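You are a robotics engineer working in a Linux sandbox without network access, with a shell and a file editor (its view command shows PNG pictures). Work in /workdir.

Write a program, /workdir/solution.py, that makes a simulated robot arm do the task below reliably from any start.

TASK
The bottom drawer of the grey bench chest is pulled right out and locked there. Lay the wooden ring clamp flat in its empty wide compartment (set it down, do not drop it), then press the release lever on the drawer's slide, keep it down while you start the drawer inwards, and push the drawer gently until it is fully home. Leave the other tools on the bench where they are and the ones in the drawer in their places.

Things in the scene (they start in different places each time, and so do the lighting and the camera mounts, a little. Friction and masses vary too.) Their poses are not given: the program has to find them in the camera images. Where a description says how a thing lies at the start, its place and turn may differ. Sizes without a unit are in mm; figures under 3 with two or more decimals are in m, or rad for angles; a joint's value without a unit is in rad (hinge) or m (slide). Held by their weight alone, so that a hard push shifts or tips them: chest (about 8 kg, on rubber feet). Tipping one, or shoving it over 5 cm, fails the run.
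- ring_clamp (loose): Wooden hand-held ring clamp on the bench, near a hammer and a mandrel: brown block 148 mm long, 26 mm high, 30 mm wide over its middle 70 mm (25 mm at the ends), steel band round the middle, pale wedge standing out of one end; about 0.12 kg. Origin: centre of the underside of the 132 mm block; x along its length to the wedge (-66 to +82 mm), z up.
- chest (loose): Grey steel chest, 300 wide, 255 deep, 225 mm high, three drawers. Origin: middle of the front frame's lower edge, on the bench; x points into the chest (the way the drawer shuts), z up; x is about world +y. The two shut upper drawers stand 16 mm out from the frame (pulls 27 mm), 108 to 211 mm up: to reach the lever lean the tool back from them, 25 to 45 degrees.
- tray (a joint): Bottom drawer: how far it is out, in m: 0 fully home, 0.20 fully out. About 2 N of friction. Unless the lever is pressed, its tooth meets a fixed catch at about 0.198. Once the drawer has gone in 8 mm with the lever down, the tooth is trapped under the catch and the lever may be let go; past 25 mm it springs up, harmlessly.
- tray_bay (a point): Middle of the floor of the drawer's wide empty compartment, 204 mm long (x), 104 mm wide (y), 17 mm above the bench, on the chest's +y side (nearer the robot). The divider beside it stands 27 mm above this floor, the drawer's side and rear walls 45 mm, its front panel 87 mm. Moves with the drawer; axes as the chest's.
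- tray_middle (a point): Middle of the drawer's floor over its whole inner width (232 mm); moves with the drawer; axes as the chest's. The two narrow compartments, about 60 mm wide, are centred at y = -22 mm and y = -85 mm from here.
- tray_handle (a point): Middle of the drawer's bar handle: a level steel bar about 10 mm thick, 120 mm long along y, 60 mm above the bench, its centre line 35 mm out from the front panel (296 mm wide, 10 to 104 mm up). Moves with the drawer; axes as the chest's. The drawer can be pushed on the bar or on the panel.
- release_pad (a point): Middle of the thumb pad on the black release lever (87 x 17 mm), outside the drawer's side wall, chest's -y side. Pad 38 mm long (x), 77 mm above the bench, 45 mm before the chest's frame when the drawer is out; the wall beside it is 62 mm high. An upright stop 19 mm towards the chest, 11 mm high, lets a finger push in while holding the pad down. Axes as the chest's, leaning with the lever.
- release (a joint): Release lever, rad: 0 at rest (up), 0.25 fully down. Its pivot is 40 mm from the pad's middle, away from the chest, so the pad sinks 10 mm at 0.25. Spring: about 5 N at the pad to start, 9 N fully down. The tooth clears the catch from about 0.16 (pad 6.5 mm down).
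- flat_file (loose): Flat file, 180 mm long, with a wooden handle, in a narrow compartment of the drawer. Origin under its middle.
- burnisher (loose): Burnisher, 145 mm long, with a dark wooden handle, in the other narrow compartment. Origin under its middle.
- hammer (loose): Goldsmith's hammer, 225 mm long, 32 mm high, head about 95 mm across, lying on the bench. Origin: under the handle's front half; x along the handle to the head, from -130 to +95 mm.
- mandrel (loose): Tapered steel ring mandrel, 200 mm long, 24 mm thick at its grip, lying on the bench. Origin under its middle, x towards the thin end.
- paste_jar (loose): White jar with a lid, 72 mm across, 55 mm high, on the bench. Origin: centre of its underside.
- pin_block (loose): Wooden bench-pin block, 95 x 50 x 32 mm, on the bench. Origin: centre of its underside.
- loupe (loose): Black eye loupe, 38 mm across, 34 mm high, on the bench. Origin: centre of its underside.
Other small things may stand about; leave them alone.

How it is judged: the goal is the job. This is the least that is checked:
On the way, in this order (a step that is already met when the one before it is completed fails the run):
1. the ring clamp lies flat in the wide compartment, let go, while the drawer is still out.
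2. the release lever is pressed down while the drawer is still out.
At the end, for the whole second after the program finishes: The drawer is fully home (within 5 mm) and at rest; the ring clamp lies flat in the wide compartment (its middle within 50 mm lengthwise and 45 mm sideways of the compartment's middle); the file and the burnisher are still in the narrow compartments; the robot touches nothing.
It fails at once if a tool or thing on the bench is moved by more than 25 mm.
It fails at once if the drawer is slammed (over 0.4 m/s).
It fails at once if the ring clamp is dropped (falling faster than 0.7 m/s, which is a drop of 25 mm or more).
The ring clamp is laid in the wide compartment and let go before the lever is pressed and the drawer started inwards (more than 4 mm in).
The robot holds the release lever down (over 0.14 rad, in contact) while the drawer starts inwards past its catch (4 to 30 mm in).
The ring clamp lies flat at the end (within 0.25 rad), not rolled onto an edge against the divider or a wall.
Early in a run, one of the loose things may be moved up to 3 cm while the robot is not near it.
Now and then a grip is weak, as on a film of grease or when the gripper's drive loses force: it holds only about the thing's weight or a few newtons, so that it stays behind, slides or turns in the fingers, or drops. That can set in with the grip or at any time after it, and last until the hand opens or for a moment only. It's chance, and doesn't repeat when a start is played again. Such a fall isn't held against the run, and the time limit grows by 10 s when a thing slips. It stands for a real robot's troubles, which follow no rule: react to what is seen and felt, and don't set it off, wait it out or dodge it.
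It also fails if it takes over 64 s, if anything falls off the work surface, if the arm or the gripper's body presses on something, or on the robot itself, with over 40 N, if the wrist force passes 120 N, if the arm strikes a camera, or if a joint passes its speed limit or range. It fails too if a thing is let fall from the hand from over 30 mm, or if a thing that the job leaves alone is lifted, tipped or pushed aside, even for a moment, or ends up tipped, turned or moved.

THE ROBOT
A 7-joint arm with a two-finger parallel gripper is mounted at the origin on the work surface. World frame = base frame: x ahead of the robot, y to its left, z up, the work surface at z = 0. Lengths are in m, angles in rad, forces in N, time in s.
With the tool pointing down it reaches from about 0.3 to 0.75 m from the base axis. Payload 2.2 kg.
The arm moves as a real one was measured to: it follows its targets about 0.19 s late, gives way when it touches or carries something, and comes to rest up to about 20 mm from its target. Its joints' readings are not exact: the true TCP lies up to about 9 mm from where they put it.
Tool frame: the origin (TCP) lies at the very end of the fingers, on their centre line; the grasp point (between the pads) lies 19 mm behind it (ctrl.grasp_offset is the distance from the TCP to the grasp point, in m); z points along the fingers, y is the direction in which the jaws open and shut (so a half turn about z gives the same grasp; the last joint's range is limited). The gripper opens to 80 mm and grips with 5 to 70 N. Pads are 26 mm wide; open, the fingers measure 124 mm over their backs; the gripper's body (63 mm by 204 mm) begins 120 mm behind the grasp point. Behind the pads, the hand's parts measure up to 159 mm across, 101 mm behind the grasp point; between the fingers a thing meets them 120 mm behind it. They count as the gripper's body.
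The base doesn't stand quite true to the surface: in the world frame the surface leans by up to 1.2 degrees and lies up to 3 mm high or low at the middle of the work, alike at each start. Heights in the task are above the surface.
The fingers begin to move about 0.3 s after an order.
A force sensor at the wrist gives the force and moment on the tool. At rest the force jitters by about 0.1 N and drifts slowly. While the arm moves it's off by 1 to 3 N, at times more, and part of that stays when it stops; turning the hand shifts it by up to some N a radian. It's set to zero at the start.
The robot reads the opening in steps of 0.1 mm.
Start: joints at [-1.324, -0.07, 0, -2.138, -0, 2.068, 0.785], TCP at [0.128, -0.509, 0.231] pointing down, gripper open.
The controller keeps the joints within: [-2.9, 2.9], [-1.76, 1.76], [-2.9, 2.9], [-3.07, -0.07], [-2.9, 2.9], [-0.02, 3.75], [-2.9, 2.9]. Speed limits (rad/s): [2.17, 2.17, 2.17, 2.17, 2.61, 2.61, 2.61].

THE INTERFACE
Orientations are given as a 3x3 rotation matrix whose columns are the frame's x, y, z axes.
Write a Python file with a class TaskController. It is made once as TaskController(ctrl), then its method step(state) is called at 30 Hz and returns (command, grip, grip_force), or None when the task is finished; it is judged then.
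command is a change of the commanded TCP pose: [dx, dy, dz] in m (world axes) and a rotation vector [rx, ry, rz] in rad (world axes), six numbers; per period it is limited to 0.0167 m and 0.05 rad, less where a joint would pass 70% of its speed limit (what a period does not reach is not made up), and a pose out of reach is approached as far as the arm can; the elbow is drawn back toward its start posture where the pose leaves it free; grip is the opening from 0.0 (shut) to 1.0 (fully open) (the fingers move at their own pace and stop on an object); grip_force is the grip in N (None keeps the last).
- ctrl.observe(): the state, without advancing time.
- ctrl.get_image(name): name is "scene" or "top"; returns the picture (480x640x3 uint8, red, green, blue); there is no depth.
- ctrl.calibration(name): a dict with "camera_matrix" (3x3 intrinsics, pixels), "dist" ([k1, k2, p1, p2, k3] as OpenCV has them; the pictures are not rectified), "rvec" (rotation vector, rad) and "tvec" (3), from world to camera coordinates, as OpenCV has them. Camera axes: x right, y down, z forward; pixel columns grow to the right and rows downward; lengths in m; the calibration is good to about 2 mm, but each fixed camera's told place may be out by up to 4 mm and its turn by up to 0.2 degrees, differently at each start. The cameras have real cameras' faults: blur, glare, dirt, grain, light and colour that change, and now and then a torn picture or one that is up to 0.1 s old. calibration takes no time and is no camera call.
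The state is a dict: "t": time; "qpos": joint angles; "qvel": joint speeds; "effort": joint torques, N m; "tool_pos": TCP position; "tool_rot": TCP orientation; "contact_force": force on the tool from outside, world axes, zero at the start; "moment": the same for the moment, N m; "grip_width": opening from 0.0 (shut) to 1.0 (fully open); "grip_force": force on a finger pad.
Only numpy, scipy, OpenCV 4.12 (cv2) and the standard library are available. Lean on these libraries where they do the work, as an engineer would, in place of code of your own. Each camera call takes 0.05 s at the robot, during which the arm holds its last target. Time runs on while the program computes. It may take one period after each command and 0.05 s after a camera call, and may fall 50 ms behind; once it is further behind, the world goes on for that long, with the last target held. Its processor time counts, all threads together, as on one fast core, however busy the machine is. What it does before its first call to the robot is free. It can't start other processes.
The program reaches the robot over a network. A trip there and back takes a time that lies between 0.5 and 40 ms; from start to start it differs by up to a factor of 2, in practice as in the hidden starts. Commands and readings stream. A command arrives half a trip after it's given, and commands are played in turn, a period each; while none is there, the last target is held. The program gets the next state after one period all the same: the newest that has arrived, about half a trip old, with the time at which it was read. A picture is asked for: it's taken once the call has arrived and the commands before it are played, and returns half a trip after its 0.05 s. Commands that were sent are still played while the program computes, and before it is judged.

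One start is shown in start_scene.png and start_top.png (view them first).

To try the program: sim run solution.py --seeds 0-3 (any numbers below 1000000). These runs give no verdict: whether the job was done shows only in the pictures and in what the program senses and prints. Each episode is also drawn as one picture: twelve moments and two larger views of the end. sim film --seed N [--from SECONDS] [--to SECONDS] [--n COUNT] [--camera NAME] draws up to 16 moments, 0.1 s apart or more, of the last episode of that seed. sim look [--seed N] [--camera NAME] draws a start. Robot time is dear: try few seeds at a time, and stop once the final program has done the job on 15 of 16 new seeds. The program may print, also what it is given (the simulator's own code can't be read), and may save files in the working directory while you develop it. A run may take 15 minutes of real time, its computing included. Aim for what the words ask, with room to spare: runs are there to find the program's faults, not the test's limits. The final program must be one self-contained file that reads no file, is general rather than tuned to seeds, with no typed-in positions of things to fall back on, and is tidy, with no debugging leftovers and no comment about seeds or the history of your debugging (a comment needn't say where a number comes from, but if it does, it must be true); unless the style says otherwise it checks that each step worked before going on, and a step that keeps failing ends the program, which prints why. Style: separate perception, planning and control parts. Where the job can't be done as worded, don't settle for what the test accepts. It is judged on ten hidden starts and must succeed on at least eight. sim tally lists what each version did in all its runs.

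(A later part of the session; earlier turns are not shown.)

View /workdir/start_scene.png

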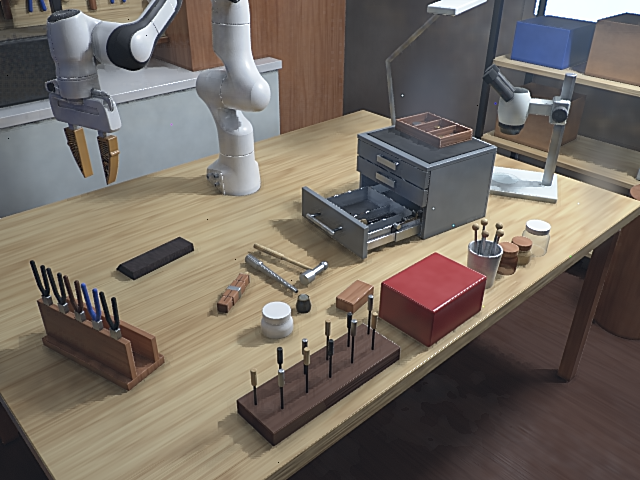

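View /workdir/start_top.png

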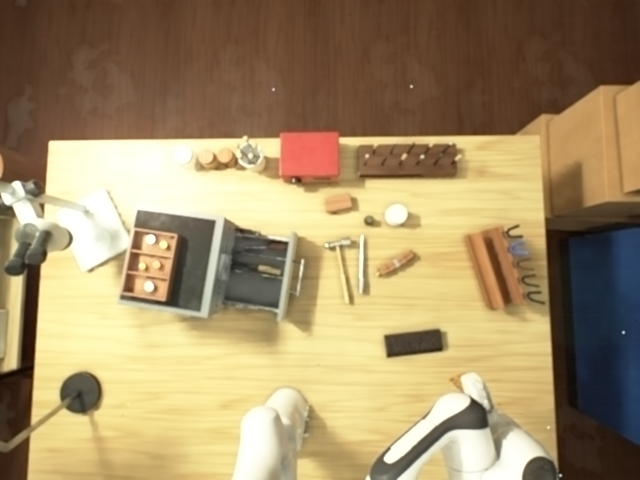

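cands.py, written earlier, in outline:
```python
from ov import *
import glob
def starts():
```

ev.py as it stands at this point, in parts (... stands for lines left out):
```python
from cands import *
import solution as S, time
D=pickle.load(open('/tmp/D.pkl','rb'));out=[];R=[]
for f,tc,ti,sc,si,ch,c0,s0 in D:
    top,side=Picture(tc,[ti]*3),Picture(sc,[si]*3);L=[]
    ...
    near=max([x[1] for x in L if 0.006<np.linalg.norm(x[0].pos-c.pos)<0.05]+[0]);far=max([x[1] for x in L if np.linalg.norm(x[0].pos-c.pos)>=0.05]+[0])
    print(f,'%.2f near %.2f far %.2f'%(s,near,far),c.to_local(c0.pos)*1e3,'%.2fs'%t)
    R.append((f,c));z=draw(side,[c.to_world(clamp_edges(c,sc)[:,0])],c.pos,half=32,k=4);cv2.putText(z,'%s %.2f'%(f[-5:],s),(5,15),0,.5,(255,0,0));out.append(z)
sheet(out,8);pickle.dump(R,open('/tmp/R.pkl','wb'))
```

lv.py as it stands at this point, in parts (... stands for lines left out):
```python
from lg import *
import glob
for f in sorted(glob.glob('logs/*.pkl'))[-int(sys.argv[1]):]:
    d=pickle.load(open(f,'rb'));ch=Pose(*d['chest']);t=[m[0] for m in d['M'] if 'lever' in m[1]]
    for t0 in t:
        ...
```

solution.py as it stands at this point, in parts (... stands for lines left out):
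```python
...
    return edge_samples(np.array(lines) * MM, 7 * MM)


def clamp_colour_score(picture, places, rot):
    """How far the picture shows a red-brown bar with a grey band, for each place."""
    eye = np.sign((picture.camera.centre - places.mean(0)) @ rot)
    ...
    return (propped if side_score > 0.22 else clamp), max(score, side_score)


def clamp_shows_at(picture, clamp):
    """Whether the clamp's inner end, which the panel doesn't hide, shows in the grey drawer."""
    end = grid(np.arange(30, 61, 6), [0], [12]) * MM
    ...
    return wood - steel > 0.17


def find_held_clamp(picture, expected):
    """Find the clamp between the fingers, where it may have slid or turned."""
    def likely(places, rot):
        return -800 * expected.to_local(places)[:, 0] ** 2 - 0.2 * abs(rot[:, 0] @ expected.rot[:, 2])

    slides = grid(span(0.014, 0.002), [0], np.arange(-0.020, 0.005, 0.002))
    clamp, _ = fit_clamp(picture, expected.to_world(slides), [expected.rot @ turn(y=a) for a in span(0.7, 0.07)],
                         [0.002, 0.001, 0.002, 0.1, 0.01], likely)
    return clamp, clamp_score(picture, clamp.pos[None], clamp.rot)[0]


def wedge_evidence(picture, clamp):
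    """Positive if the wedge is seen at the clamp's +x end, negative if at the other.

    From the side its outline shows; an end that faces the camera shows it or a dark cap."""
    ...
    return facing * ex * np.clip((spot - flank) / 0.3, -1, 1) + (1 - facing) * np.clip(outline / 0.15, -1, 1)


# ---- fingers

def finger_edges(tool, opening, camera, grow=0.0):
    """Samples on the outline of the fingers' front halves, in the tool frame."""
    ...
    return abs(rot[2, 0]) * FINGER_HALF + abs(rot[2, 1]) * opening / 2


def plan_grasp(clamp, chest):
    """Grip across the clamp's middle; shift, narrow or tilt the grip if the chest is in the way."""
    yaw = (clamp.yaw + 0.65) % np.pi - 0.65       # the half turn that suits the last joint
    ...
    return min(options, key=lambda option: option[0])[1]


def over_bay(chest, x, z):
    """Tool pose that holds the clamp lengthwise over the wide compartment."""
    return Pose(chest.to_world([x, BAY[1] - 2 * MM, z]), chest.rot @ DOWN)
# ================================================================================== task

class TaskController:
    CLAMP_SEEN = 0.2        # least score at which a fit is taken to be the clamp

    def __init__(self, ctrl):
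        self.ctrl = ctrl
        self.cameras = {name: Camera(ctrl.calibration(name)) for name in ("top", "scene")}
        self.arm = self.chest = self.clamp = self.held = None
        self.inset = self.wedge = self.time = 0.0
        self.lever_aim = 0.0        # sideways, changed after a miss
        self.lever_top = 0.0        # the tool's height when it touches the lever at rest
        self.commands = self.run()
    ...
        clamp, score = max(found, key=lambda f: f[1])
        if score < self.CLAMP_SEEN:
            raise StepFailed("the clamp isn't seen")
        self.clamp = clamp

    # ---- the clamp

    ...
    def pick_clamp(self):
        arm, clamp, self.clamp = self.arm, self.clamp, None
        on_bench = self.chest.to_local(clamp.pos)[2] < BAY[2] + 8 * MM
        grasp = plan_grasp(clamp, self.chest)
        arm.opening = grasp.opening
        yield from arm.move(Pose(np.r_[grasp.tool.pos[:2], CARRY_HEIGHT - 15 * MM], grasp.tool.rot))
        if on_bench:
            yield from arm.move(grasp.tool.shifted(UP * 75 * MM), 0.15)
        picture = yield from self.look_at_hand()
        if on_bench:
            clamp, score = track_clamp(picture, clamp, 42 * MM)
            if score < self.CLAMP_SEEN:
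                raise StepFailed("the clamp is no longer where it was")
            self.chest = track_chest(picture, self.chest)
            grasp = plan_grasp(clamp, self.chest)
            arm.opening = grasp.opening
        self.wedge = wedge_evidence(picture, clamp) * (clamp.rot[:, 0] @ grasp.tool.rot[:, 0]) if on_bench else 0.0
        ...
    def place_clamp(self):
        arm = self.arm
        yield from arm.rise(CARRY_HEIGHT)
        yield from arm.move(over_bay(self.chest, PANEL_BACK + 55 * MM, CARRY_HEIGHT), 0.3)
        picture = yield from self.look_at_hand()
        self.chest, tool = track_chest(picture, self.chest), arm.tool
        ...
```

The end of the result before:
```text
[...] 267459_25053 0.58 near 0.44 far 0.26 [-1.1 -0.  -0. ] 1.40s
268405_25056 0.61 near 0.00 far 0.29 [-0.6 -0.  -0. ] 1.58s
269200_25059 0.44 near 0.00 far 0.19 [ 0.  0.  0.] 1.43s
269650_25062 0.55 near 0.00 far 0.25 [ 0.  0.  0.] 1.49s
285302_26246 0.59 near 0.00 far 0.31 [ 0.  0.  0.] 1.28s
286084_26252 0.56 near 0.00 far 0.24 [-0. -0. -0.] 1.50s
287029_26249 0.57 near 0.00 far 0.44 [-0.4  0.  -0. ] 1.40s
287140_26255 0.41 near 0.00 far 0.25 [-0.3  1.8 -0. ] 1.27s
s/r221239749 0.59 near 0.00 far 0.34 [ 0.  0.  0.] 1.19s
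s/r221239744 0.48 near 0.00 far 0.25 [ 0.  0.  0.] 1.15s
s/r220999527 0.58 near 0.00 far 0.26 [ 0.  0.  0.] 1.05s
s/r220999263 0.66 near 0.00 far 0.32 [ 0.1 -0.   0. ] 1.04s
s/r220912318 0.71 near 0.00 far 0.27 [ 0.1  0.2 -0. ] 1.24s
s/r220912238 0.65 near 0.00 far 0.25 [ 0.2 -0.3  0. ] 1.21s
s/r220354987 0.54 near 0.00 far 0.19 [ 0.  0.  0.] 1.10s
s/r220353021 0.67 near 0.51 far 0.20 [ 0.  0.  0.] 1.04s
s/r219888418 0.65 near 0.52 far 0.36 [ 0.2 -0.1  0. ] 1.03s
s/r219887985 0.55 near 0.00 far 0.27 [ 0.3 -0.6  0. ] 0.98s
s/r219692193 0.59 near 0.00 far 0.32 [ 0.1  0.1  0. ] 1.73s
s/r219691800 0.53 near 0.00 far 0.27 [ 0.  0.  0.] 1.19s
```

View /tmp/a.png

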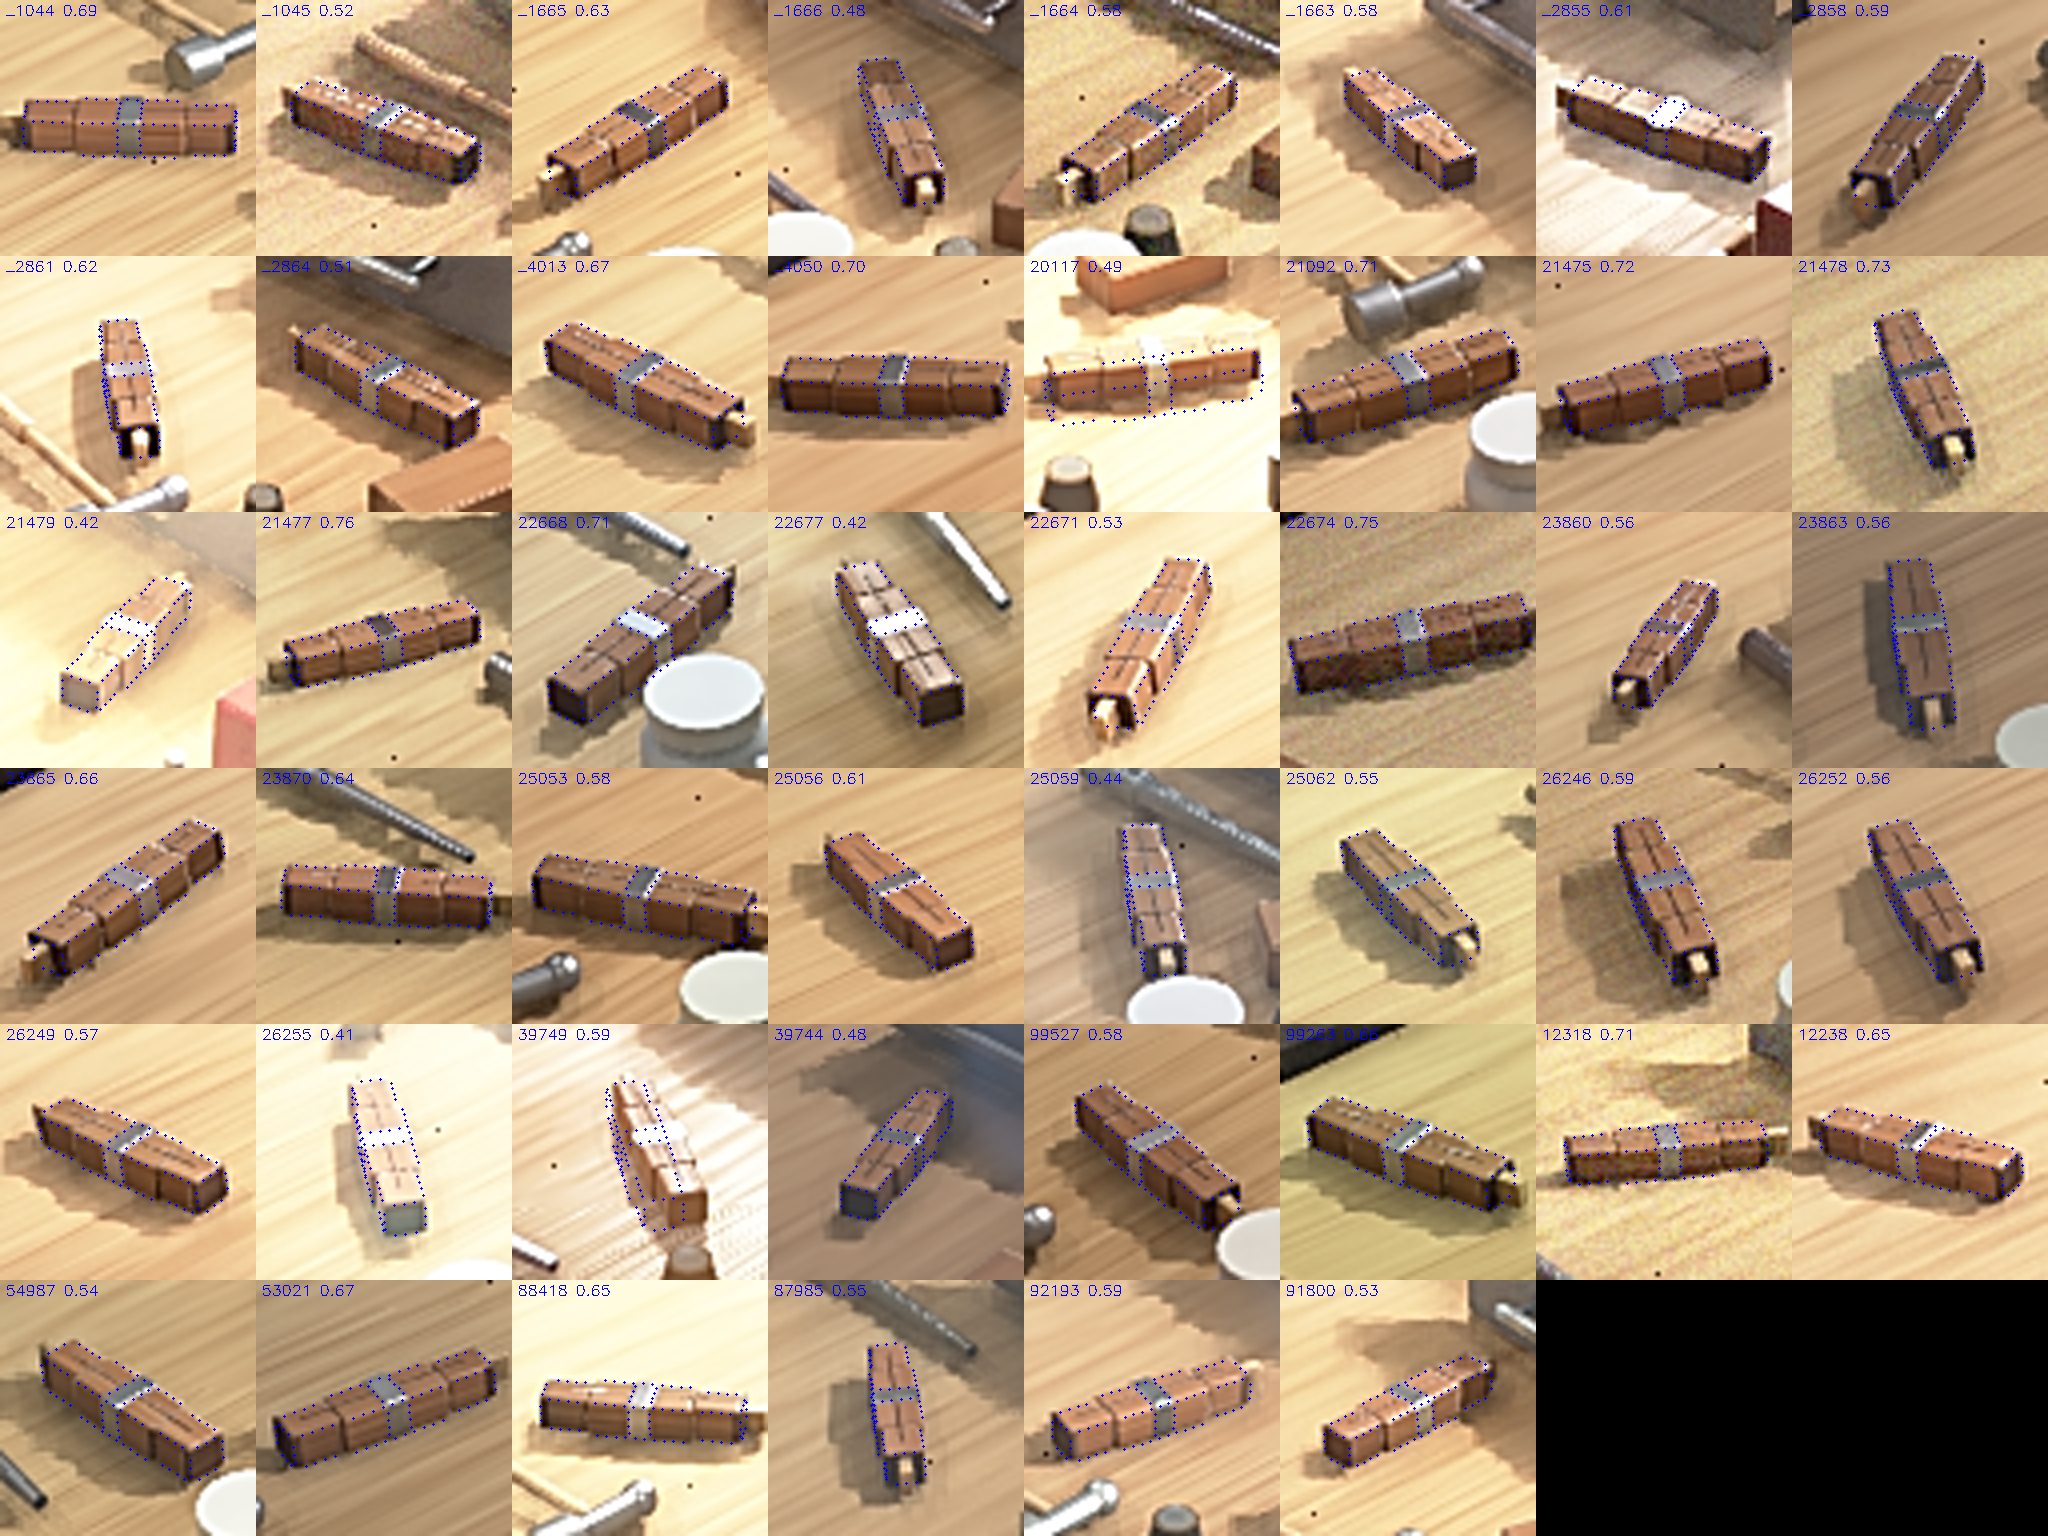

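```bash
cd /workdir && cat > terms.py <<'E'
from cands import *
import solution as S
D=pickle.load(open('/tmp/D.pkl','rb'));R=dict(pickle.load(open('/tmp/R.pkl','rb')))
def terms(p,places,rot):
    eye=np.sign((p.camera.centre-places.mean(0))@rot);ab=seen_from_above(p,places.mean(0));low=5 if ab else -13
    mean=lambda f,xs,ys,zs:p.sample_around(f,places,grid(xs,ys,zs)*MM@rot.T).mean(0)
    red,warm=p.redness,p.warmth
    wood=np.array([mean(red,[x-7,x+7],[5*eye[1]],[0,10]) for x in(-52,-24,24,52)])
    around=np.array([mean(red,side*np.array([20,40,60]),[y*eye[1]],[z]) for side in(-1,1) for y,z in((25,low),(-25,13))]+[mean(red,[x*eye[0]],[-8,8],[z]) for x,z in((80,low),(-80,13))])
    con=np.minimum((wood.mean(0)+wood.min(0)-around.mean(0)-around.max(0))/2,.15)
    def band(ys,zs):
        b,m,a=(mean(warm,[x],ys,zs) for x in(-22,0,22));return np.clip(np.minimum(a,b)-m,-.1,.35)
    b0=band([-6,0,6],[13])
    spots=[(-11*eye[1],13),(0,13),(11*eye[1],13)]+([] if ab else [(15*eye[1],3),(15*eye[1],-8)])
    bs=np.array([band([y],[z]) for y,z in spots])
    tr=np.maximum(wood.max(0)-p.usual_redness-.28,0)
    e=p.edge_score(clamp_edges(Pose(places.mean(0),rot),p.camera)@rot.T,places)
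    return np.array([con-tr,b0,bs.mean(0),bs.min(0),e])
T=[];out=[]
for f,tc,ti,sc,si,ch,c0,s0 in D:
    top,side=Picture(tc,[ti]*3),Picture(sc,[si]*3);c=R[f]
    away=-np.sign(c.to_local(sc.centre)[1])
    if f[-5:] in('20117','39749'):
        c=Pose(c.to_world([0,away*(.02 if f[-5:]=='20117' else .008),0]),c.rot)
        c,_=fit_clamp(side,c.to_world(grid(span(.009,.001),span(.002,.001))),[turn(z=a)@c.rot for a in span(.1,.025)],[.01,.01,.0001,.002,.1],no_extra)
        out+=[draw(p,[c.to_world(clamp_edges(c,p.camera)[:,0])],c.pos,half=40,k=6) for p in(side,top)]
    L=[];o=S.fit_lying_clamp
    def w(*a): r=o(*a);L.append(r[0]);return r
    S.fit_lying_clamp=w;S.find_clamp_on_bench(top,side,ch,False);S.fit_lying_clamp=o
    X=[];K=[]
    for q,g in [(c,grid(span(.06,.003),span(.03,.002)))]+[(q,grid(span(.006,.003),span(.006,.002))) for q in L if np.linalg.norm(q.pos-c.pos)>.05]:
        P=q.to_world(g);X.append(np.vstack([terms(p,P,q.rot) for p in(side,top)]));l=c.to_local(P)
        K.append(np.where((abs(l[:,0])<.007)&(abs(l[:,1])<.0035),0,np.where(np.linalg.norm(l,axis=1)>.05,2,np.where((abs(l[:,1])>.0055)|(abs(l[:,0])>.011),1,-1))))
    T.append((f,np.hstack(X),np.concatenate(K),c))
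pickle.dump(T,open('/tmp/T.pkl','wb'));sheet(out,4)
E
python3 terms.py; cat > wts.py <<'E'
import pickle,numpy as np
from solution import Pose
T=pickle.load(open('/tmp/T.pkl','rb'))
def ev(w,both=1):
    w=np.r_[w,np.array(w)*both];m=[]
    for f,X,K,c in T:
        s=w@X;t=s[K==0].max();m.append((t,t-s[K==1].max(),t-s[K==2].max(),s[K==2].max()))
    m=np.array(m);print(w[:5],both,'true min %.2f med %.2f false max %.2f'%(m[:,0].min(),np.median(m[:,0]),m[:,3].max()),'near',np.sort(m[:,1])[:4].round(3),'far',np.sort(m[:,2])[:3].round(2),[T[i][0][-5:] for i in np.argsort(m[:,1])[:3]])
for both in(1,0):
  for w in([1,.3,0,0,.5],[1,.3,0,0,1],[1,0,.3,0,.5],[1,0,.5,0,.5],[1,0,.3,.3,.5],[1,0,.3,.3,.8],[.5,0,.3,.3,.5],[.5,0,.2,.4,.8],[1,0,0,.6,.8],[.5,0,.6,0,.8]): ev(w,both)
E
python3 wts.py
```

View /tmp/a.png

```text
[1.  0.3 0.  0.  0.5] 1 true min 0.41 med 0.59 false max 0.45 near [-0.006 -0.004  0.008  0.02 ] far [0.03 0.14 0.14] ['39749', '20117', '21479']
[1.  0.3 0.  0.  1. ] 1 true min 0.64 med 0.89 false max 0.79 near [0.007 0.013 0.042 0.054] far [-0.04  0.09  0.1 ] ['20117', '39749', '21479']
[1.  0.  0.3 0.  0.5] 1 true min 0.37 med 0.56 false max 0.46 near [0.008 0.023 0.025 0.026] far [-0.02  0.11  0.12] ['21479', '39749', '26255']
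[1.  0.  0.5 0.  0.5] 1 true min 0.44 med 0.65 false max 0.46 near [0.024 0.025 0.028 0.036] far [0.05 0.15 0.17] ['21479', '26255', '20117']
[1.  0.  0.3 0.3 0.5] 1 true min 0.41 med 0.66 false max 0.44 near [0.028 0.046 0.052 0.055] far [0.04 0.13 0.16] ['26255', '87985', '20117']
[1.  0.  0.3 0.3 0.8] 1 true min 0.55 med 0.85 false max 0.65 near [0.058 0.066 0.072 0.078] far [-0.01  0.15  0.18] ['26255', '39749', '20117']
[0.5 0.  0.3 0.3 0.5] 1 true min 0.39 med 0.61 false max 0.42 near [0.04  0.044 0.058 0.066] far [0.07 0.09 0.13] ['26255', '87985', '20117']
[0.5 0.  0.2 0.4 0.8] 1 true min 0.50 med 0.79 false max 0.58 near [0.068 0.071 0.085 0.097] far [0.01 0.12 0.15] ['87985', '26255', '20117']
[1.  0.  0.  0.6 0.8] 1 true min 0.49 med 0.81 false max 0.63 near [0.049 0.06  0.061 0.095] far [-0.06  0.11  0.17] ['87985', '26255', '39749']
[0.5 0.  0.6 0.  0.8] 1 true min 0.57 med 0.83 false max 0.60 near [0.055 0.063 0.068 0.077] far [0.08 0.16 0.18] ['20117', '_2864', '26255']
[1.  0.3 0.  0.  0.5] 0 true min 0.20 med 0.39 false max 0.29 near [-0.034 -0.03  -0.009 -0.004] far [-0.01  0.05  0.06] ['39749', '20117', '22677']
[1.  0.3 0.  0.  1. ] 0 true min 0.32 med 0.59 false max 0.47 near [-0.016 -0.008  0.025  0.029] far [-0.05  0.06  0.14] ['20117', '39749', '21479']
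[1.  0.  0.3 0.  0.5] 0 true min 0.17 med 0.38 false max 0.27 near [-0.015 -0.008  0.003  0.009] far [-0.01  0.    0.02] ['39749', '21479', '26255']
[1.  0.  0.5 0.  0.5] 0 true min 0.19 med 0.43 false max 0.29 near [-0.003 -0.002 -0.     0.012] far [0.01 0.03 0.04] ['39749', '21479', '26255']
[1.  0.  0.3 0.3 0.5] 0 true min 0.16 med 0.42 false max 0.27 near [-0.011 -0.01   0.01   0.037] far [-0.02  0.01  0.02] ['26255', '39749', '21479']
[1.  0.  0.3 0.3 0.8] 0 true min 0.24 med 0.54 false max 0.35 near [0.006 0.013 0.029 0.045] far [0.01 0.01 0.02] ['39749', '26255', '21479']
[0.5 0.  0.3 0.3 0.5] 0 true min 0.16 med 0.38 false max 0.28 near [0.005 0.019 0.031 0.041] far [-0.04  0.02  0.04] ['26255', '39749', '87985']
[0.5 0.  0.2 0.4 0.8] 0 true min 0.22 med 0.48 false max 0.32 near [0.027 0.031 0.039 0.045] far [-0.01  0.    0.03] ['26255', '39749', '23863']
[1.  0.  0.  0.6 0.8] 0 true min 0.19 med 0.51 false max 0.33 near [-0.003  0.005  0.022  0.032] far [-0.04 -0.01 -0.01] ['39749', '26255', '23863']
[0.5 0.  0.6 0.  0.8] 0 true min 0.28 med 0.53 false max 0.36 near [0.025 0.038 0.04  0.047] far [-0.01  0.04  0.1 ] ['20117', '26255', '88418']
```

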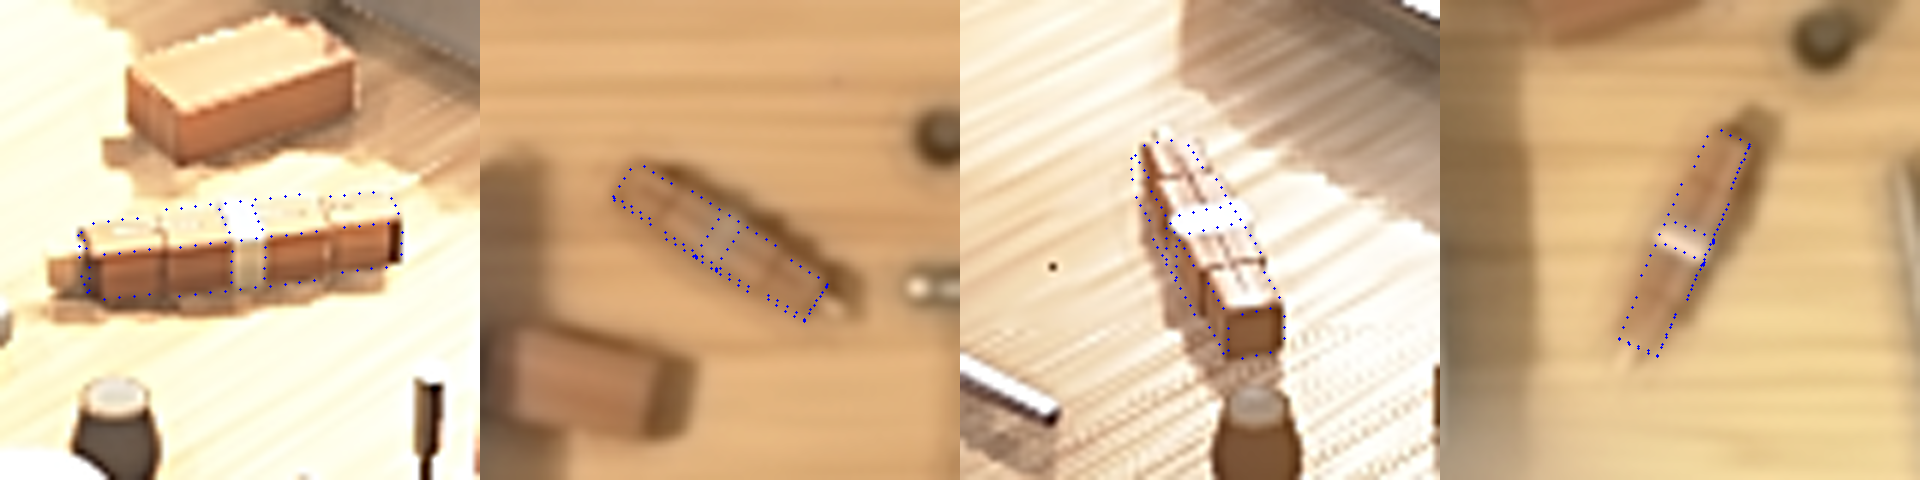

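```bash
cd /workdir && python3 - <<'E'
s=open('solution.py').read()
def rep(a,b):
    global s
    assert s.count(a)==1,(s.count(a),a); s=s.replace(a,b)
a=s.index("def clamp_colour_score(");b=s.index("def clamp_shows_at")
s=s[:a]+'''def mean_around(picture, feature, places, rot, xs, ys, zs):
    """Mean of a feature over a grid (mm, in the clamp's axes), for each place."""
    return picture.sample_around(feature, places, grid(xs, ys, zs) * MM @ rot.T).mean(0)


def wood_score(picture, places, rot):
    """How far the picture shows a red-brown bar, for each place."""
    ex, ey, _ = np.sign((picture.camera.centre - places.mean(0)) @ rot)
    low = 5 if seen_from_above(picture, places.mean(0)) else -13
    redness = partial(mean_around, picture, picture.redness, places, rot)
    wood = np.array([redness([x - 7, x + 7], [5 * ey], [0, 10]) for x in (-52, -24, 24, 52)])
    around = np.array([redness(side * np.array([20, 40, 60]), [y * ey], [z])
                       for side in (-1, 1) for y, z in ((25, low), (-25, 13))]
                      + [redness([x * ex], [-8, 8], [z]) for x, z in ((80, low), (-80, 13))])
    contrast = (wood.mean(0) + wood.min(0) - around.mean(0) - around.max(0)) / 2
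    too_red = np.maximum(wood.max(0) - picture.usual_redness - 0.28, 0)
    return np.minimum(contrast, 0.15) - too_red


def band_score(picture, places, rot):
    """How far the picture shows a grey band right across the bar's top and down its flank."""
    near = np.sign((picture.camera.centre - places.mean(0)) @ rot[:, 1])
    spots = [(-11, 13), (0, 13), (11, 13)] + ([] if seen_from_above(picture, places.mean(0)) else [(15, 3), (15, -8)])
    offsets = np.array([(x, y * near, z) for x in (-22, 0, 22) for y, z in spots]) * MM @ rot.T
    before, band, after = picture.sample_around(picture.warmth, places, offsets).reshape(3, len(spots), -1)
    return np.clip(np.minimum(before, after) - band, -0.1, 0.35).mean(0)


def outline_score(picture, places, rot):
    return picture.edge_score(clamp_edges(Pose(places.mean(0), rot), picture.camera) @ rot.T, places)


def clamp_score(pictures, places, rot):
    return np.mean([0.5 * wood_score(p, places, rot) + 0.7 * band_score(p, places, rot)
                    + 0.8 * outline_score(p, places, rot) for p in pictures], 0)


def clamp_texture(picture, places, rot, near):
    """Normalised brightness and warmth over the clamp's top and its `near` flank, for each place."""
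    along = span(75, 5)
    spots = np.vstack([grid(along, span(18, 9), [13]), grid(along, [15 * near], [-7, 3])]) * MM @ rot.T
    values = np.array([picture.sample_around(f, places, spots) for f in (picture.brightness, picture.warmth)])
    values -= values.mean(1, keepdims=True)
    return values / (values.std(1, keepdims=True) + 0.01)


def fit_clamp(picture, score, places, rotations, sigma):
    """Take the best `score(places, rot)`, then fit place, pitch and yaw, each free by its sigma.

    Returns the pose and its score."""
    scores = np.array([score(places, rot) for rot in rotations])
    i, j = np.unravel_index(scores.argmax(), scores.shape)
    rough = Pose(places[j], rotations[i])
    model = clamp_edges(rough, picture.camera)

    def pose(x):
        return Pose(rough.to_world(x[:3]), rough.rot @ turn(0, *x[3:]))

    x, _ = fit_edges([picture], lambda x: [picture.camera.project(pose(x).to_world(model))],
                     np.zeros(5), np.zeros(5), sigma, (2, 1.5), 0.8)
    found = pose(x)
    return found, score(found.pos[None], found.rot)[0]


def fit_lying_clamp(picture, score, clamp, reach):
    nearby = clamp.pos + grid(span(reach, 0.003), span(reach, 0.003))
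    return fit_clamp(picture, score, nearby, [turn(z=a) @ clamp.rot for a in span(0.2 + 3 * reach, 0.05)],
                     [0.01, 0.01, 0.0001, 0.002, 0.1])


def track_clamp(earlier, clamp, picture):
    """Find the clamp near its pose in an earlier picture, also by how it looked then."""
    near = np.sign(clamp.to_local(picture.camera.centre)[1])
    before = clamp_texture(earlier, clamp.pos[None], clamp.rot, near)

    def score(places, rot):
        likeness = (before * clamp_texture(picture, places, rot, near)).mean((0, 1))
        return 0.6 * clamp_score([picture], places, rot) + 0.3 * likeness

    return fit_lying_clamp(picture, score, clamp, 42 * MM)


def find_clamp(pictures, places):
    """Search places for the clamp lying at any turn; the first picture gives the fine fit."""
    rotations = [turn(z=a) for a in np.arange(16) * np.pi / 16]
    scores = np.array([sum(wood_score(p, places, rot) + 0.5 * band_score(p, places, rot) for p in pictures)
                       for rot in rotations])
    found = []
    for _ in range(5):
        i, j = np.unravel_index(scores.argmax(), scores.shape)
        scores[:, np.linalg.norm(places - places[j], axis=1) < 0.025] = -np.inf
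        found.append(fit_lying_clamp(pictures[0], partial(clamp_score, pictures),
                                     Pose(places[j], rotations[i]), 12 * MM))
    return max(found, key=lambda f: f[1])


def find_clamp_on_bench(top, side, chest, around_drawer):
    """Search the bench within reach in front of the drawer, and beside it if asked."""
    places = grid(np.arange(0.26, 0.76, 0.006), np.arange(-0.58, 0.30, 0.006))
    x, y, z = chest.to_local(places).T
    places[:, 2] = CLAMP_HEIGHT / 2 - z         # the bench is the plane that the chest stands on
    return find_clamp([side, top], places[(x < PANEL_FRONT) | (around_drawer & (np.abs(y) > 0.14) & (x < 0))])


def find_clamp_in_drawer(top, side, chest):
    """Search the drawer from above; the side view tells if the clamp lies up on the dividers."""
    places = grid(np.arange(-0.19, -0.02, 0.005), span(0.125, 0.005), [BAY[2] + CLAMP_HEIGHT / 2])
    clamp, score = find_clamp([top], chest.to_world(places))
    ray = top.camera.centre - clamp.pos
    raised = clamp.pos + np.arange(0, 0.07, 0.002)[:, None] * ray / ray[2]
    propped, side_score = fit_clamp(side, partial(clamp_score, [side]), raised,
                                    [clamp.rot @ turn(y=a) for a in span(0.5, 0.07)], [0.004, 0.003, 0.005, 0.1, 0.03])
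    return (propped if side_score > 0.33 else clamp), max(score, side_score)


'''+s[b:]
a=s.index("def find_held_clamp(");b=s.index("def wedge_evidence")
s=s[:a]+'''def find_held_clamp(picture, expected):
    """Find the clamp between the fingers, which hide its band; it may have slid or turned."""
    def score(places, rot):
        unlikely = 800 * expected.to_local(places)[:, 0] ** 2 + 0.2 * abs(rot[:, 0] @ expected.rot[:, 2])
        return wood_score(picture, places, rot) + 0.5 * outline_score(picture, places, rot) - unlikely

    slides = grid(span(0.014, 0.002), [0], np.arange(-0.020, 0.005, 0.002))
    clamp, _ = fit_clamp(picture, score, expected.to_world(slides), [expected.rot @ turn(y=a) for a in span(0.7, 0.07)],
                         [0.002, 0.001, 0.002, 0.1, 0.01])
    return clamp, outline_score(picture, clamp.pos[None], clamp.rot)[0]


'''+s[b:]
rep('''# ---- fingers
''','''# ---- other things on the bench

def find_clutter(top, clamp):
    """A function that tells, from 0 to 1, how likely world points are to lie in another thing.

    Steel and white count fully; what is only darker or lighter may be a shadow and counts less."""
    bench = cv2.medianBlur(top.image.astype(np.uint8), 51).astype(np.float32)
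    red, green, blue = cv2.split(cv2.GaussianBlur(top.log - cv2.log(bench + 20), (0, 0), 0.8))
    clutter = np.maximum((blue - red - 0.05) / 0.12, np.abs(green) - 0.08).clip(0, 1)
    corners = clamp.to_world(grid([-88, 88], [-19, 19], [-13, 13]) * MM)
    cv2.fillConvexPoly(clutter, cv2.convexHull(top.camera.project(corners).round().astype(np.int32)), 0)
    return partial(top.sample, clutter)


# ---- fingers
''')
a=s.index("def plan_grasp(");b=s.index("def over_bay")
s=s[:a]+'''def crowding(clutter, tool, opening):
    """How far the backs of the fingers, with 0 to 9 mm to spare, reach into other things."""
    rise = np.array([8, 16, 26]) * MM
    back = opening / 2 + np.interp(rise, FINGER_RISE, FINGER_THICK)
    points = [[(x, side * (y + spare), -z) for y, z in zip(back, rise) for x in span(FINGER_HALF + 4 * MM, 4 * MM)]
              for side in (-1, 1) for spare in np.array([0, 3, 6, 9]) * MM]
    return clutter(tool.to_world(points)).max(1).sum() / 4


def plan_grasp(clamp, chest, clutter):
    """Grip across the clamp's middle; shift, narrow or tilt the grip if something is in the way."""
    yaw = (clamp.yaw + 0.65) % np.pi - 0.65       # the half turn that suits the last joint
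    options = []
    for shift in span(0.024, 0.008):
        for opening in (0.054, 0.049, 0.044):
            for roll in span(0.3, 0.1):
                rot = turn(z=yaw) @ turn(x=roll) @ DOWN
                depth = CLAMP_HEIGHT / 2 - max(TIP_GAP, MM + tip_drop(rot, opening))
                tool = Pose(clamp.to_world([shift, 0, 0]) + depth * rot[:, 2], rot)
                clearance = chest_clearance(chest, tool.to_world(hand_points(opening)))
                cost = 5 * max(0.009 - clearance, 0) + 0.5 * abs(shift) + 0.06 * abs(roll) - opening
                if clutter:
                    cost += 0.04 * crowding(clutter, tool, opening)
                options.append((cost, Grasp(tool, opening, clearance)))
    return min(options, key=lambda option: option[0])[1]


'''+s[b:]
rep("CLAMP_SEEN = 0.2 ","CLAMP_SEEN = 0.25")
rep("""        self.arm = self.chest = self.clamp = self.held = None
""","""        self.arm = self.chest = self.clamp = self.held = None
        self.views = None           # the top and side pictures in which the clamp was found
""")
rep("        self.clamp = clamp\n","        self.clamp, self.views = clamp, (top, side)\n")
rep("""        grasp = plan_grasp(clamp, self.chest)
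        arm.opening = grasp.opening
        yield from arm.move(Pose(np.r_""","""        top, side = self.views
        clutter = find_clutter(top, clamp) if on_bench else None
        grasp = plan_grasp(clamp, self.chest, clutter)
        arm.opening = grasp.opening
        yield from arm.move(Pose(np.r_""")
rep("track_clamp(picture, clamp, 42 * MM)","track_clamp(side, clamp, picture)")
rep("            grasp = plan_grasp(clamp, self.chest)\n","            grasp = plan_grasp(clamp, self.chest, clutter)\n")
rep("over_bay(self.chest, PANEL_BACK + 55 * MM, CARRY_HEIGHT), 0.3)","over_bay(self.chest, PANEL_BACK + 55 * MM - self.held.pos[0], CARRY_HEIGHT), 0.3)")
open('solution.py','w').write(s)
E
cat > ev.py <<'E'
from cands import *
import solution as S, v19 as O, time
D=pickle.load(open('/tmp/D.pkl','rb'));TR={t[0]:t[3] for t in pickle.load(open('/tmp/T.pkl','rb'))}
for f,tc,ti,sc,si,ch,c0,s0 in D:
    top,side=Picture(tc,[ti]*3),Picture(sc,[si]*3);L=[]
    o=S.fit_lying_clamp
    def w(*a): r=o(*a);L.append(r);return r
    S.fit_lying_clamp=w;t=time.process_time();c,s=S.find_clamp_on_bench(top,side,ch,True);t=time.process_time()-t;S.fit_lying_clamp=o
    far=max([x[1] for x in L if np.linalg.norm(x[0].pos-c.pos)>=0.05]+[0])
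    t2=time.process_time();cl=find_clutter(top,c);g=plan_grasp(c,ch,cl);t2=time.process_time()-t2
    print(f,'%.2f far %.2f drawer %.2f'%(s,far,find_clamp_in_drawer(top,side,ch)[1]),TR[f].to_local(c.pos)[:2]*1e3,'%.2fs %.2fs'%(t,t2),'shift %.0f open %.0f roll %.1f crowd %.2f clr %.0f'%(c.to_local(g.tool.pos)[0]*1e3,g.opening*1e3,g.tool.rot[2,1],crowding(cl,g.tool,g.opening),g.clearance*1e3))
E
cat > ev2.py <<'E'
from cands import *
import v19 as O,time
seen=set()
for f in sorted(glob.glob('logs/*.pkl'))[::-1]:
    d=pickle.load(open(f,'rb'));key=tuple(np.round(d['cal']['scene']['rvec'],5))
    if key in seen or not any('gripped' in m[1] for m in d['M']): continue
    seen.add(key);S=d['S'];top,side=[Picture(Camera(d['cal'][s['name']]),[s['img']]*3) for s in S[:2]]
    ch=find_chest([top,side]);c,s=find_clamp_on_bench(top,side,ch,False);p=Picture(side.camera,[S[2]['img']]*3)
    t=time.process_time();n,ns=track_clamp(side,c,p);t=time.process_time()-t;o,os_=O.track_clamp(p,c,.042)
    txt='%s moved %s %.2f score %.2f vs old %s %.2fs'%(f[-10:-4],c.to_local(n.pos)[:2]*1e3,n.yaw-c.yaw,ns,n.to_local(o.pos)[:2]*1e3,t)
    cl=find_clutter(top,c);g=plan_grasp(n,ch,cl);txt+=' shift %.0f open %.0f roll %.1f'%(n.to_local(g.tool.pos)[0]*1e3,g.opening*1e3,g.tool.rot[2,1])
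    for i,s in enumerate(S):
        if s['held'] and .02<s['w']<.035 and s['name']=='scene':
            p=pic(d,s);T=Pose(*s['tool']);r=find_fingers(p,T,s['w']);T=T.shifted(r[1][0]*r[0][0]) if r else T;e=Pose(T.to_world(s['held'][0]),T.rot@DOWN)
            a,b=find_held_clamp(p,e),O.find_held_clamp(p,e);txt+=' | held %.2f %.2f %s'%(a[1],b[1],a[0].to_local(b[0].pos)*1e3)
        if i>1 and s['name']=='top':
            tp,sp=Picture(top.camera,[s['img']]*3),Picture(side.camera,[S[i+1]['img']]*3);a=find_clamp_in_drawer(tp,sp,ch);b=find_clamp_on_bench(tp,sp,ch,True)
            txt+=' | again drawer %.2f %s bench %.2f'%(a[1],ch.to_local(a[0].pos)*1e3,b[1])
    print(txt)
E
python3 ev.py > e1.txt & python3 ev2.py; wait; cat e1.txt
```

```text
999979 moved [ 0.4 -1.6] -0.03 score 0.44 vs old [-0.6 10.3] 1.33s shift 0 open 54 roll 0.0 | again drawer 0.44 [-120.6   73.6   30. ] bench 0.22
999527 moved [  1.1 -23.6] 0.00 score 0.58 vs old [-0.1 -0.1] 1.28s shift -0 open 54 roll 0.0 | again drawer 0.28 [-193.1  -13.8   30. ] bench 0.42 | held 0.30 0.21 [-1.6 -0.6  1.2]
999297 moved [-29.6  -5.7] -0.00 score 0.46 vs old [ 0.1  0. ] 1.18s shift 0 open 54 roll 0.0 | again drawer 0.54 [-117.2   86.1   30. ] bench 0.22
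999263 moved [  3.  -23.9] 0.00 score 0.64 vs old [-0.  0.] 1.09s shift -0 open 54 roll 0.0 | held 0.40 0.28 [-1.6 -0.7  0.6] | again drawer 0.41 [-108.4   77.7   30. ] bench 0.27
354987 moved [  4.7  29.5] 0.00 score 0.56 vs old [ 0.2 -0.2] 1.25s shift 0 open 54 roll 0.0 | held 0.24 0.22 [ 1.4  0.1 -0.2]
354442 moved [ 0.   0.1] 0.00 score 0.65 vs old [ 0.  0.] 1.14s shift 0 open 54 roll 0.0 | again drawer 0.25 [-197.9 -141.2   30. ] bench 0.49 | held 0.36 0.25 [-2.  -0.   0.1]
353023 moved [  6.4 -20.8] 0.00 score 0.64 vs old [ 0.  0.] 0.94s shift -0 open 54 roll 0.0 | held 0.28 0.29 [ 0.  0.  0.]
353021 moved [-0.1 -0.1] -0.00 score 0.62 vs old [ 0.2 -0. ] 1.20s shift -0 open 54 roll 0.0 | held 0.24 0.23 [-1.  -0.4  0.5]
888418 moved [ 0.  -0.1] 0.00 score 0.61 vs old [-0.   0.1] 1.21s shift 0 open 54 roll 0.0 | held 0.33 0.24 [-0.9 -0.5  0.6]
887985 moved [-6.1 17.5] 0.00 score 0.47 vs old [ 0.2  1.7] 1.25s shift 0 open 54 roll 0.0 | held 0.18 0.14 [ 1.4  0.2 -1.6]
692419 moved [-0.1 -0. ] 0.00 score 0.71 vs old [ 0.  0.] 1.08s shift 0 open 54 roll 0.0 | held 0.27 0.25 [-1.7 -0.7  1.3]
692193 moved [  6.4  14.8] -0.00 score 0.56 vs old [ 0.  0.] 1.17s shift 0 open 54 roll 0.0 | held 0.22 0.19 [ 0.   0.3 -0.3]
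692070 moved [ 0.6 -0.1] -0.00 score 0.65 vs old [ 0.  0.] 1.21s shift -0 open 54 roll 0.0 | held 0.36 0.29 [ 0.  0.  0.]
691800 moved [-27.5   6.6] -0.01 score 0.56 vs old [ 0.3 -0. ] 1.13s shift 0 open 54 roll 0.0 | held 0.28 0.21 [-1.1 -0.2  0. ]
224175 moved [ 18.3   6.8] 0.01 score 0.54 vs old [ 0.  0.] 1.23s shift -0 open 54 roll 0.0 | held 0.24 0.26 [ 0.3 -0.4  0.6]
223823 moved [-11.2 -11. ] 0.00 score 0.53 vs old [ 0.  0.] 1.09s shift 0 open 54 roll 0.0 | held 0.34 0.32 [ 0.  0.  0.]
765326 moved [  0.5  15.7] -0.00 score 0.56 vs old [ 0.  0.] 1.14s shift 0 open 54 roll 0.0 | held 0.31 0.18 [ 0.  -0.3  0.3]
653297 moved [-0.1  0.1] -0.00 score 0.57 vs old [-0.8 -0.1] 1.09s shift 8 open 54 roll 0.0 | held 0.21 0.18 [-2.3  0.3 -1. ]
653053 moved [-22.1  -4.1] 0.00 score 0.45 vs old [ 0.  0.] 1.08s shift 0 open 54 roll 0.0 | held 0.36 0.34 [-2.  -0.7  0.9]
652745 moved [22.4 -8.3] -0.00 score 0.57 vs old [-0.9 -8. ] 1.07s shift -0 open 54 roll 0.0 | held 0.31 0.24 [-3.1 -0.4  0.6]
652615 moved [-18.7   4.6] -0.00 score 0.53 vs old [-0.2 -0. ] 1.08s shift -0 open 54 roll 0.0 | held 0.37 0.33 [ 0.  -0.3  0.3]
363610 moved [  9.2 -22.8] 0.00 score 0.62 vs old [ 0.  0.] 1.08s shift 0 open 54 roll 0.0 | held 0.20 0.21 [-2.3  0.  -0.5]
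363492 moved [  9.1 -15.3] -0.00 score 0.63 vs old [-0.2 -0. ] 0.85s shift 0 open 54 roll 0.0 | held 0.34 0.19 [ 0.  0.  0.]
363446 moved [-0.3 -0.1] 0.02 score 0.59 vs old [-0.3 -0.1] 0.85s shift -0 open 54 roll 0.0 | held 0.34 0.27 [ 1.  -0.5  0.8]
6527147_1044 0.49 far 0.25 drawer 0.26 [-0.  0.] 1.93s 0.29s shift 0 open 54 roll 0.0 crowd 0.01 clr 95
6529920_1045 0.40 far 0.18 drawer 0.24 [ 0.2  0.4] 1.80s 0.34s shift -0 open 54 roll 0.0 crowd 0.40 clr 55
6561095_1665 0.47 far 0.26 drawer 0.19 [ 0. -0.] 1.71s 0.24s shift 0 open 54 roll 0.0 crowd 0.02 clr 164
6563823_1666 0.36 far 0.25 drawer 0.28 [ 0.  0.] 1.56s 0.33s shift 0 open 54 roll 0.0 crowd 0.12 clr 18
6564694_1664 0.43 far 0.26 drawer 0.21 [ 0.  0.] 1.69s 0.32s shift 8 open 54 roll 0.0 crowd 0.43 clr 122
6564953_1663 0.46 far 0.25 drawer 0.30 [-0.  0.] 1.62s 0.24s shift -0 open 54 roll 0.0 crowd 0.25 clr 13
6581863_2855 0.47 far 0.24 drawer 0.31 [ 0.1  0.3] 1.55s 0.21s shift 0 open 54 roll 0.0 crowd 0.31 clr 45
6585114_2858 0.46 far 0.24 drawer 0.27 [-0.4  0. ] 1.52s 0.32s shift 0 open 54 roll 0.0 crowd 0.06 clr 318
6586123_2861 0.44 far 0.23 drawer 0.23 [ 0.  0.] 1.74s 0.35s shift 0 open 54 roll 0.0 crowd 0.15 clr 135
6587743_2864 0.44 far 0.25 drawer 0.19 [ 0.5 -0.2] 1.38s 0.33s shift 8 open 54 roll 0.0 crowd 0.31 clr 13
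6601396_4013 0.48 far 0.25 drawer 0.29 [-0.3  0.1] 1.47s 0.25s shift -0 open 54 roll 0.0 crowd 0.27 clr 281
6604228_4050 0.51 far 0.19 drawer 0.16 [ 0.  0.] 1.55s 0.29s shift 0 open 54 roll 0.0 crowd 0.10 clr 280
960662_20117 0.35 far 0.25 drawer 0.37 [ 0.   0.1] 1.47s 0.27s shift -0 open 54 roll 0.0 crowd 0.15 clr 97
102121_21092 0.52 far 0.15 drawer 0.38 [-0.6  0.1] 1.44s 0.24s shift 0 open 54 roll 0.0 crowd 0.20 clr 175
215191_21475 0.52 far 0.28 drawer 0.19 [ 0.  0.] 1.45s 0.24s shift -0 open 54 roll 0.0 crowd 0.00 clr 147
215306_21478 0.49 far 0.20 drawer 0.17 [ 0.  0.] 1.31s 0.27s shift 0 open 54 roll 0.0 crowd 0.17 clr 285
215710_21479 0.35 far 0.26 drawer 0.29 [ 0.2  0.6] 1.55s 0.22s shift 0 open 54 roll 0.0 crowd 0.05 clr 67
216253_21477 0.52 far 0.24 drawer 0.26 [ 0.  0.] 1.50s 0.25s shift 0 open 54 roll 0.0 crowd 0.00 clr 114
234499_22668 0.53 far 0.25 drawer 0.34 [-0.1 -0. ] 1.27s 0.21s shift 0 open 54 roll 0.0 crowd 0.00 clr 323
234862_22677 0.34 far 0.21 drawer 0.21 [ 0.5 -0.4] 1.26s 0.24s shift -0 open 54 roll 0.0 crowd 0.00 clr 253
234978_22671 0.37 far 0.22 drawer 0.15 [-0.2  0.3] 1.21s 0.28s shift 0 open 54 roll 0.0 crowd 0.14 clr 296
235869_22674 0.53 far 0.23 drawer 0.19 [-0. -0.] 1.44s 0.25s shift -0 open 54 roll 0.0 crowd 0.16 clr 386
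250118_23860 0.37 far 0.25 drawer 0.36 [-0.2 -0. ] 1.68s 0.32s shift 0 open 54 roll 0.0 crowd 0.25 clr 56
251038_23863 0.41 far 0.21 drawer 0.37 [ 0.  0.] 1.47s 0.26s shift -0 open 54 roll 0.0 crowd 0.08 clr 191
251493_23865 0.52 far 0.27 drawer 0.23 [-0. -0.] 1.55s 0.23s shift 0 open 54 roll 0.0 crowd 0.00 clr 401
251654_23870 0.44 far 0.19 drawer 0.23 [-0. -0.] 1.66s 0.28s shift 0 open 54 roll 0.0 crowd 0.18 clr 124
267459_25053 0.44 far 0.22 drawer 0.21 [ 0.  0.] 1.56s 0.29s shift 0 open 54 roll 0.0 crowd 0.12 clr 214
268405_25056 0.43 far 0.26 drawer 0.29 [ 0.1 -0. ] 1.58s 0.33s shift 0 open 54 roll 0.0 crowd 0.20 clr 265
269200_25059 0.32 far 0.16 drawer 0.30 [ 0.  0.] 1.55s 0.29s shift -0 open 54 roll 0.0 crowd 0.08 clr 58
269650_25062 0.42 far 0.20 drawer 0.23 [-0.1  0.1] 1.51s 0.26s shift 0 open 54 roll 0.0 crowd 0.30 clr 213
285302_26246 0.42 far 0.29 drawer 0.21 [ 0.  0.] 1.74s 0.34s shift 0 open 54 roll 0.0 crowd 0.31 clr 258
286084_26252 0.41 far 0.25 drawer 0.22 [-0.2 -0. ] 1.67s 0.31s shift 0 open 54 roll 0.0 crowd 0.18 clr 362
287029_26249 0.44 far 0.25 drawer 0.25 [-0.1  0.1] 1.52s 0.32s shift 0 open 54 roll 0.0 crowd 0.21 clr 315
287140_26255 0.31 far 0.21 drawer 0.20 [-0.   0.9] 1.58s 0.31s shift 0 open 54 roll 0.0 crowd 0.03 clr 155
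s/r221239749 0.36 far 0.22 drawer 0.24 [ 0.9 -1. ] 1.48s 0.31s shift 0 open 54 roll 0.0 crowd 0.08 clr 78
s/r221239744 0.36 far 0.23 drawer 0.25 [-0.1  0. ] 1.62s 0.34s shift 0 open 54 roll 0.0 crowd 0.22 clr 46
s/r220999527 0.43 far 0.25 drawer 0.28 [ 0.5  0. ] 1.52s 0.24s shift -0 open 54 roll 0.0 crowd 0.28 clr 215
s/r220999263 0.48 far 0.27 drawer 0.17 [-0.  0.] 1.31s 0.20s shift -0 open 54 roll 0.0 crowd 0.09 clr 316
s/r220912318 0.50 far 0.27 drawer 0.23 [ 0.1  0.3] 1.38s 0.30s shift -0 open 54 roll 0.0 crowd 0.13 clr 69
s/r220912238 0.47 far 0.23 drawer 0.26 [ 0.1 -0.1] 1.07s 0.18s shift 0 open 54 roll 0.0 crowd 0.28 clr 285
s/r220354987 0.39 far 0.19 drawer 0.25 [ 0.1 -0.1] 0.99s 0.22s shift 0 open 54 roll 0.0 crowd 0.42 clr 166
s/r220353021 0.49 far 0.20 drawer 0.26 [ 0.  0.] 1.08s 0.22s shift 0 open 54 roll 0.0 crowd 0.08 clr 304
s/r219888418 0.46 far 0.27 drawer 0.34 [ 0.  0.] 1.45s 0.27s shift -0 open 54 roll 0.0 crowd 0.15 clr 138
s/r219887985 0.40 far 0.25 drawer 0.24 [ 0.2 -1.1] 1.27s 0.27s shift 0 open 54 roll 0.0 crowd 0.51 clr 56
s/r219692193 0.45 far 0.28 drawer 0.30 [ 0.  0.] 1.37s 0.25s shift 0 open 54 roll 0.0 crowd 0.20 clr 129
s/r219691800 0.41 far 0.25 drawer 0.24 [ 0.  0.] 1.45s 0.30s shift 0 open 54 roll 0.0 crowd 0.19 clr 55
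```

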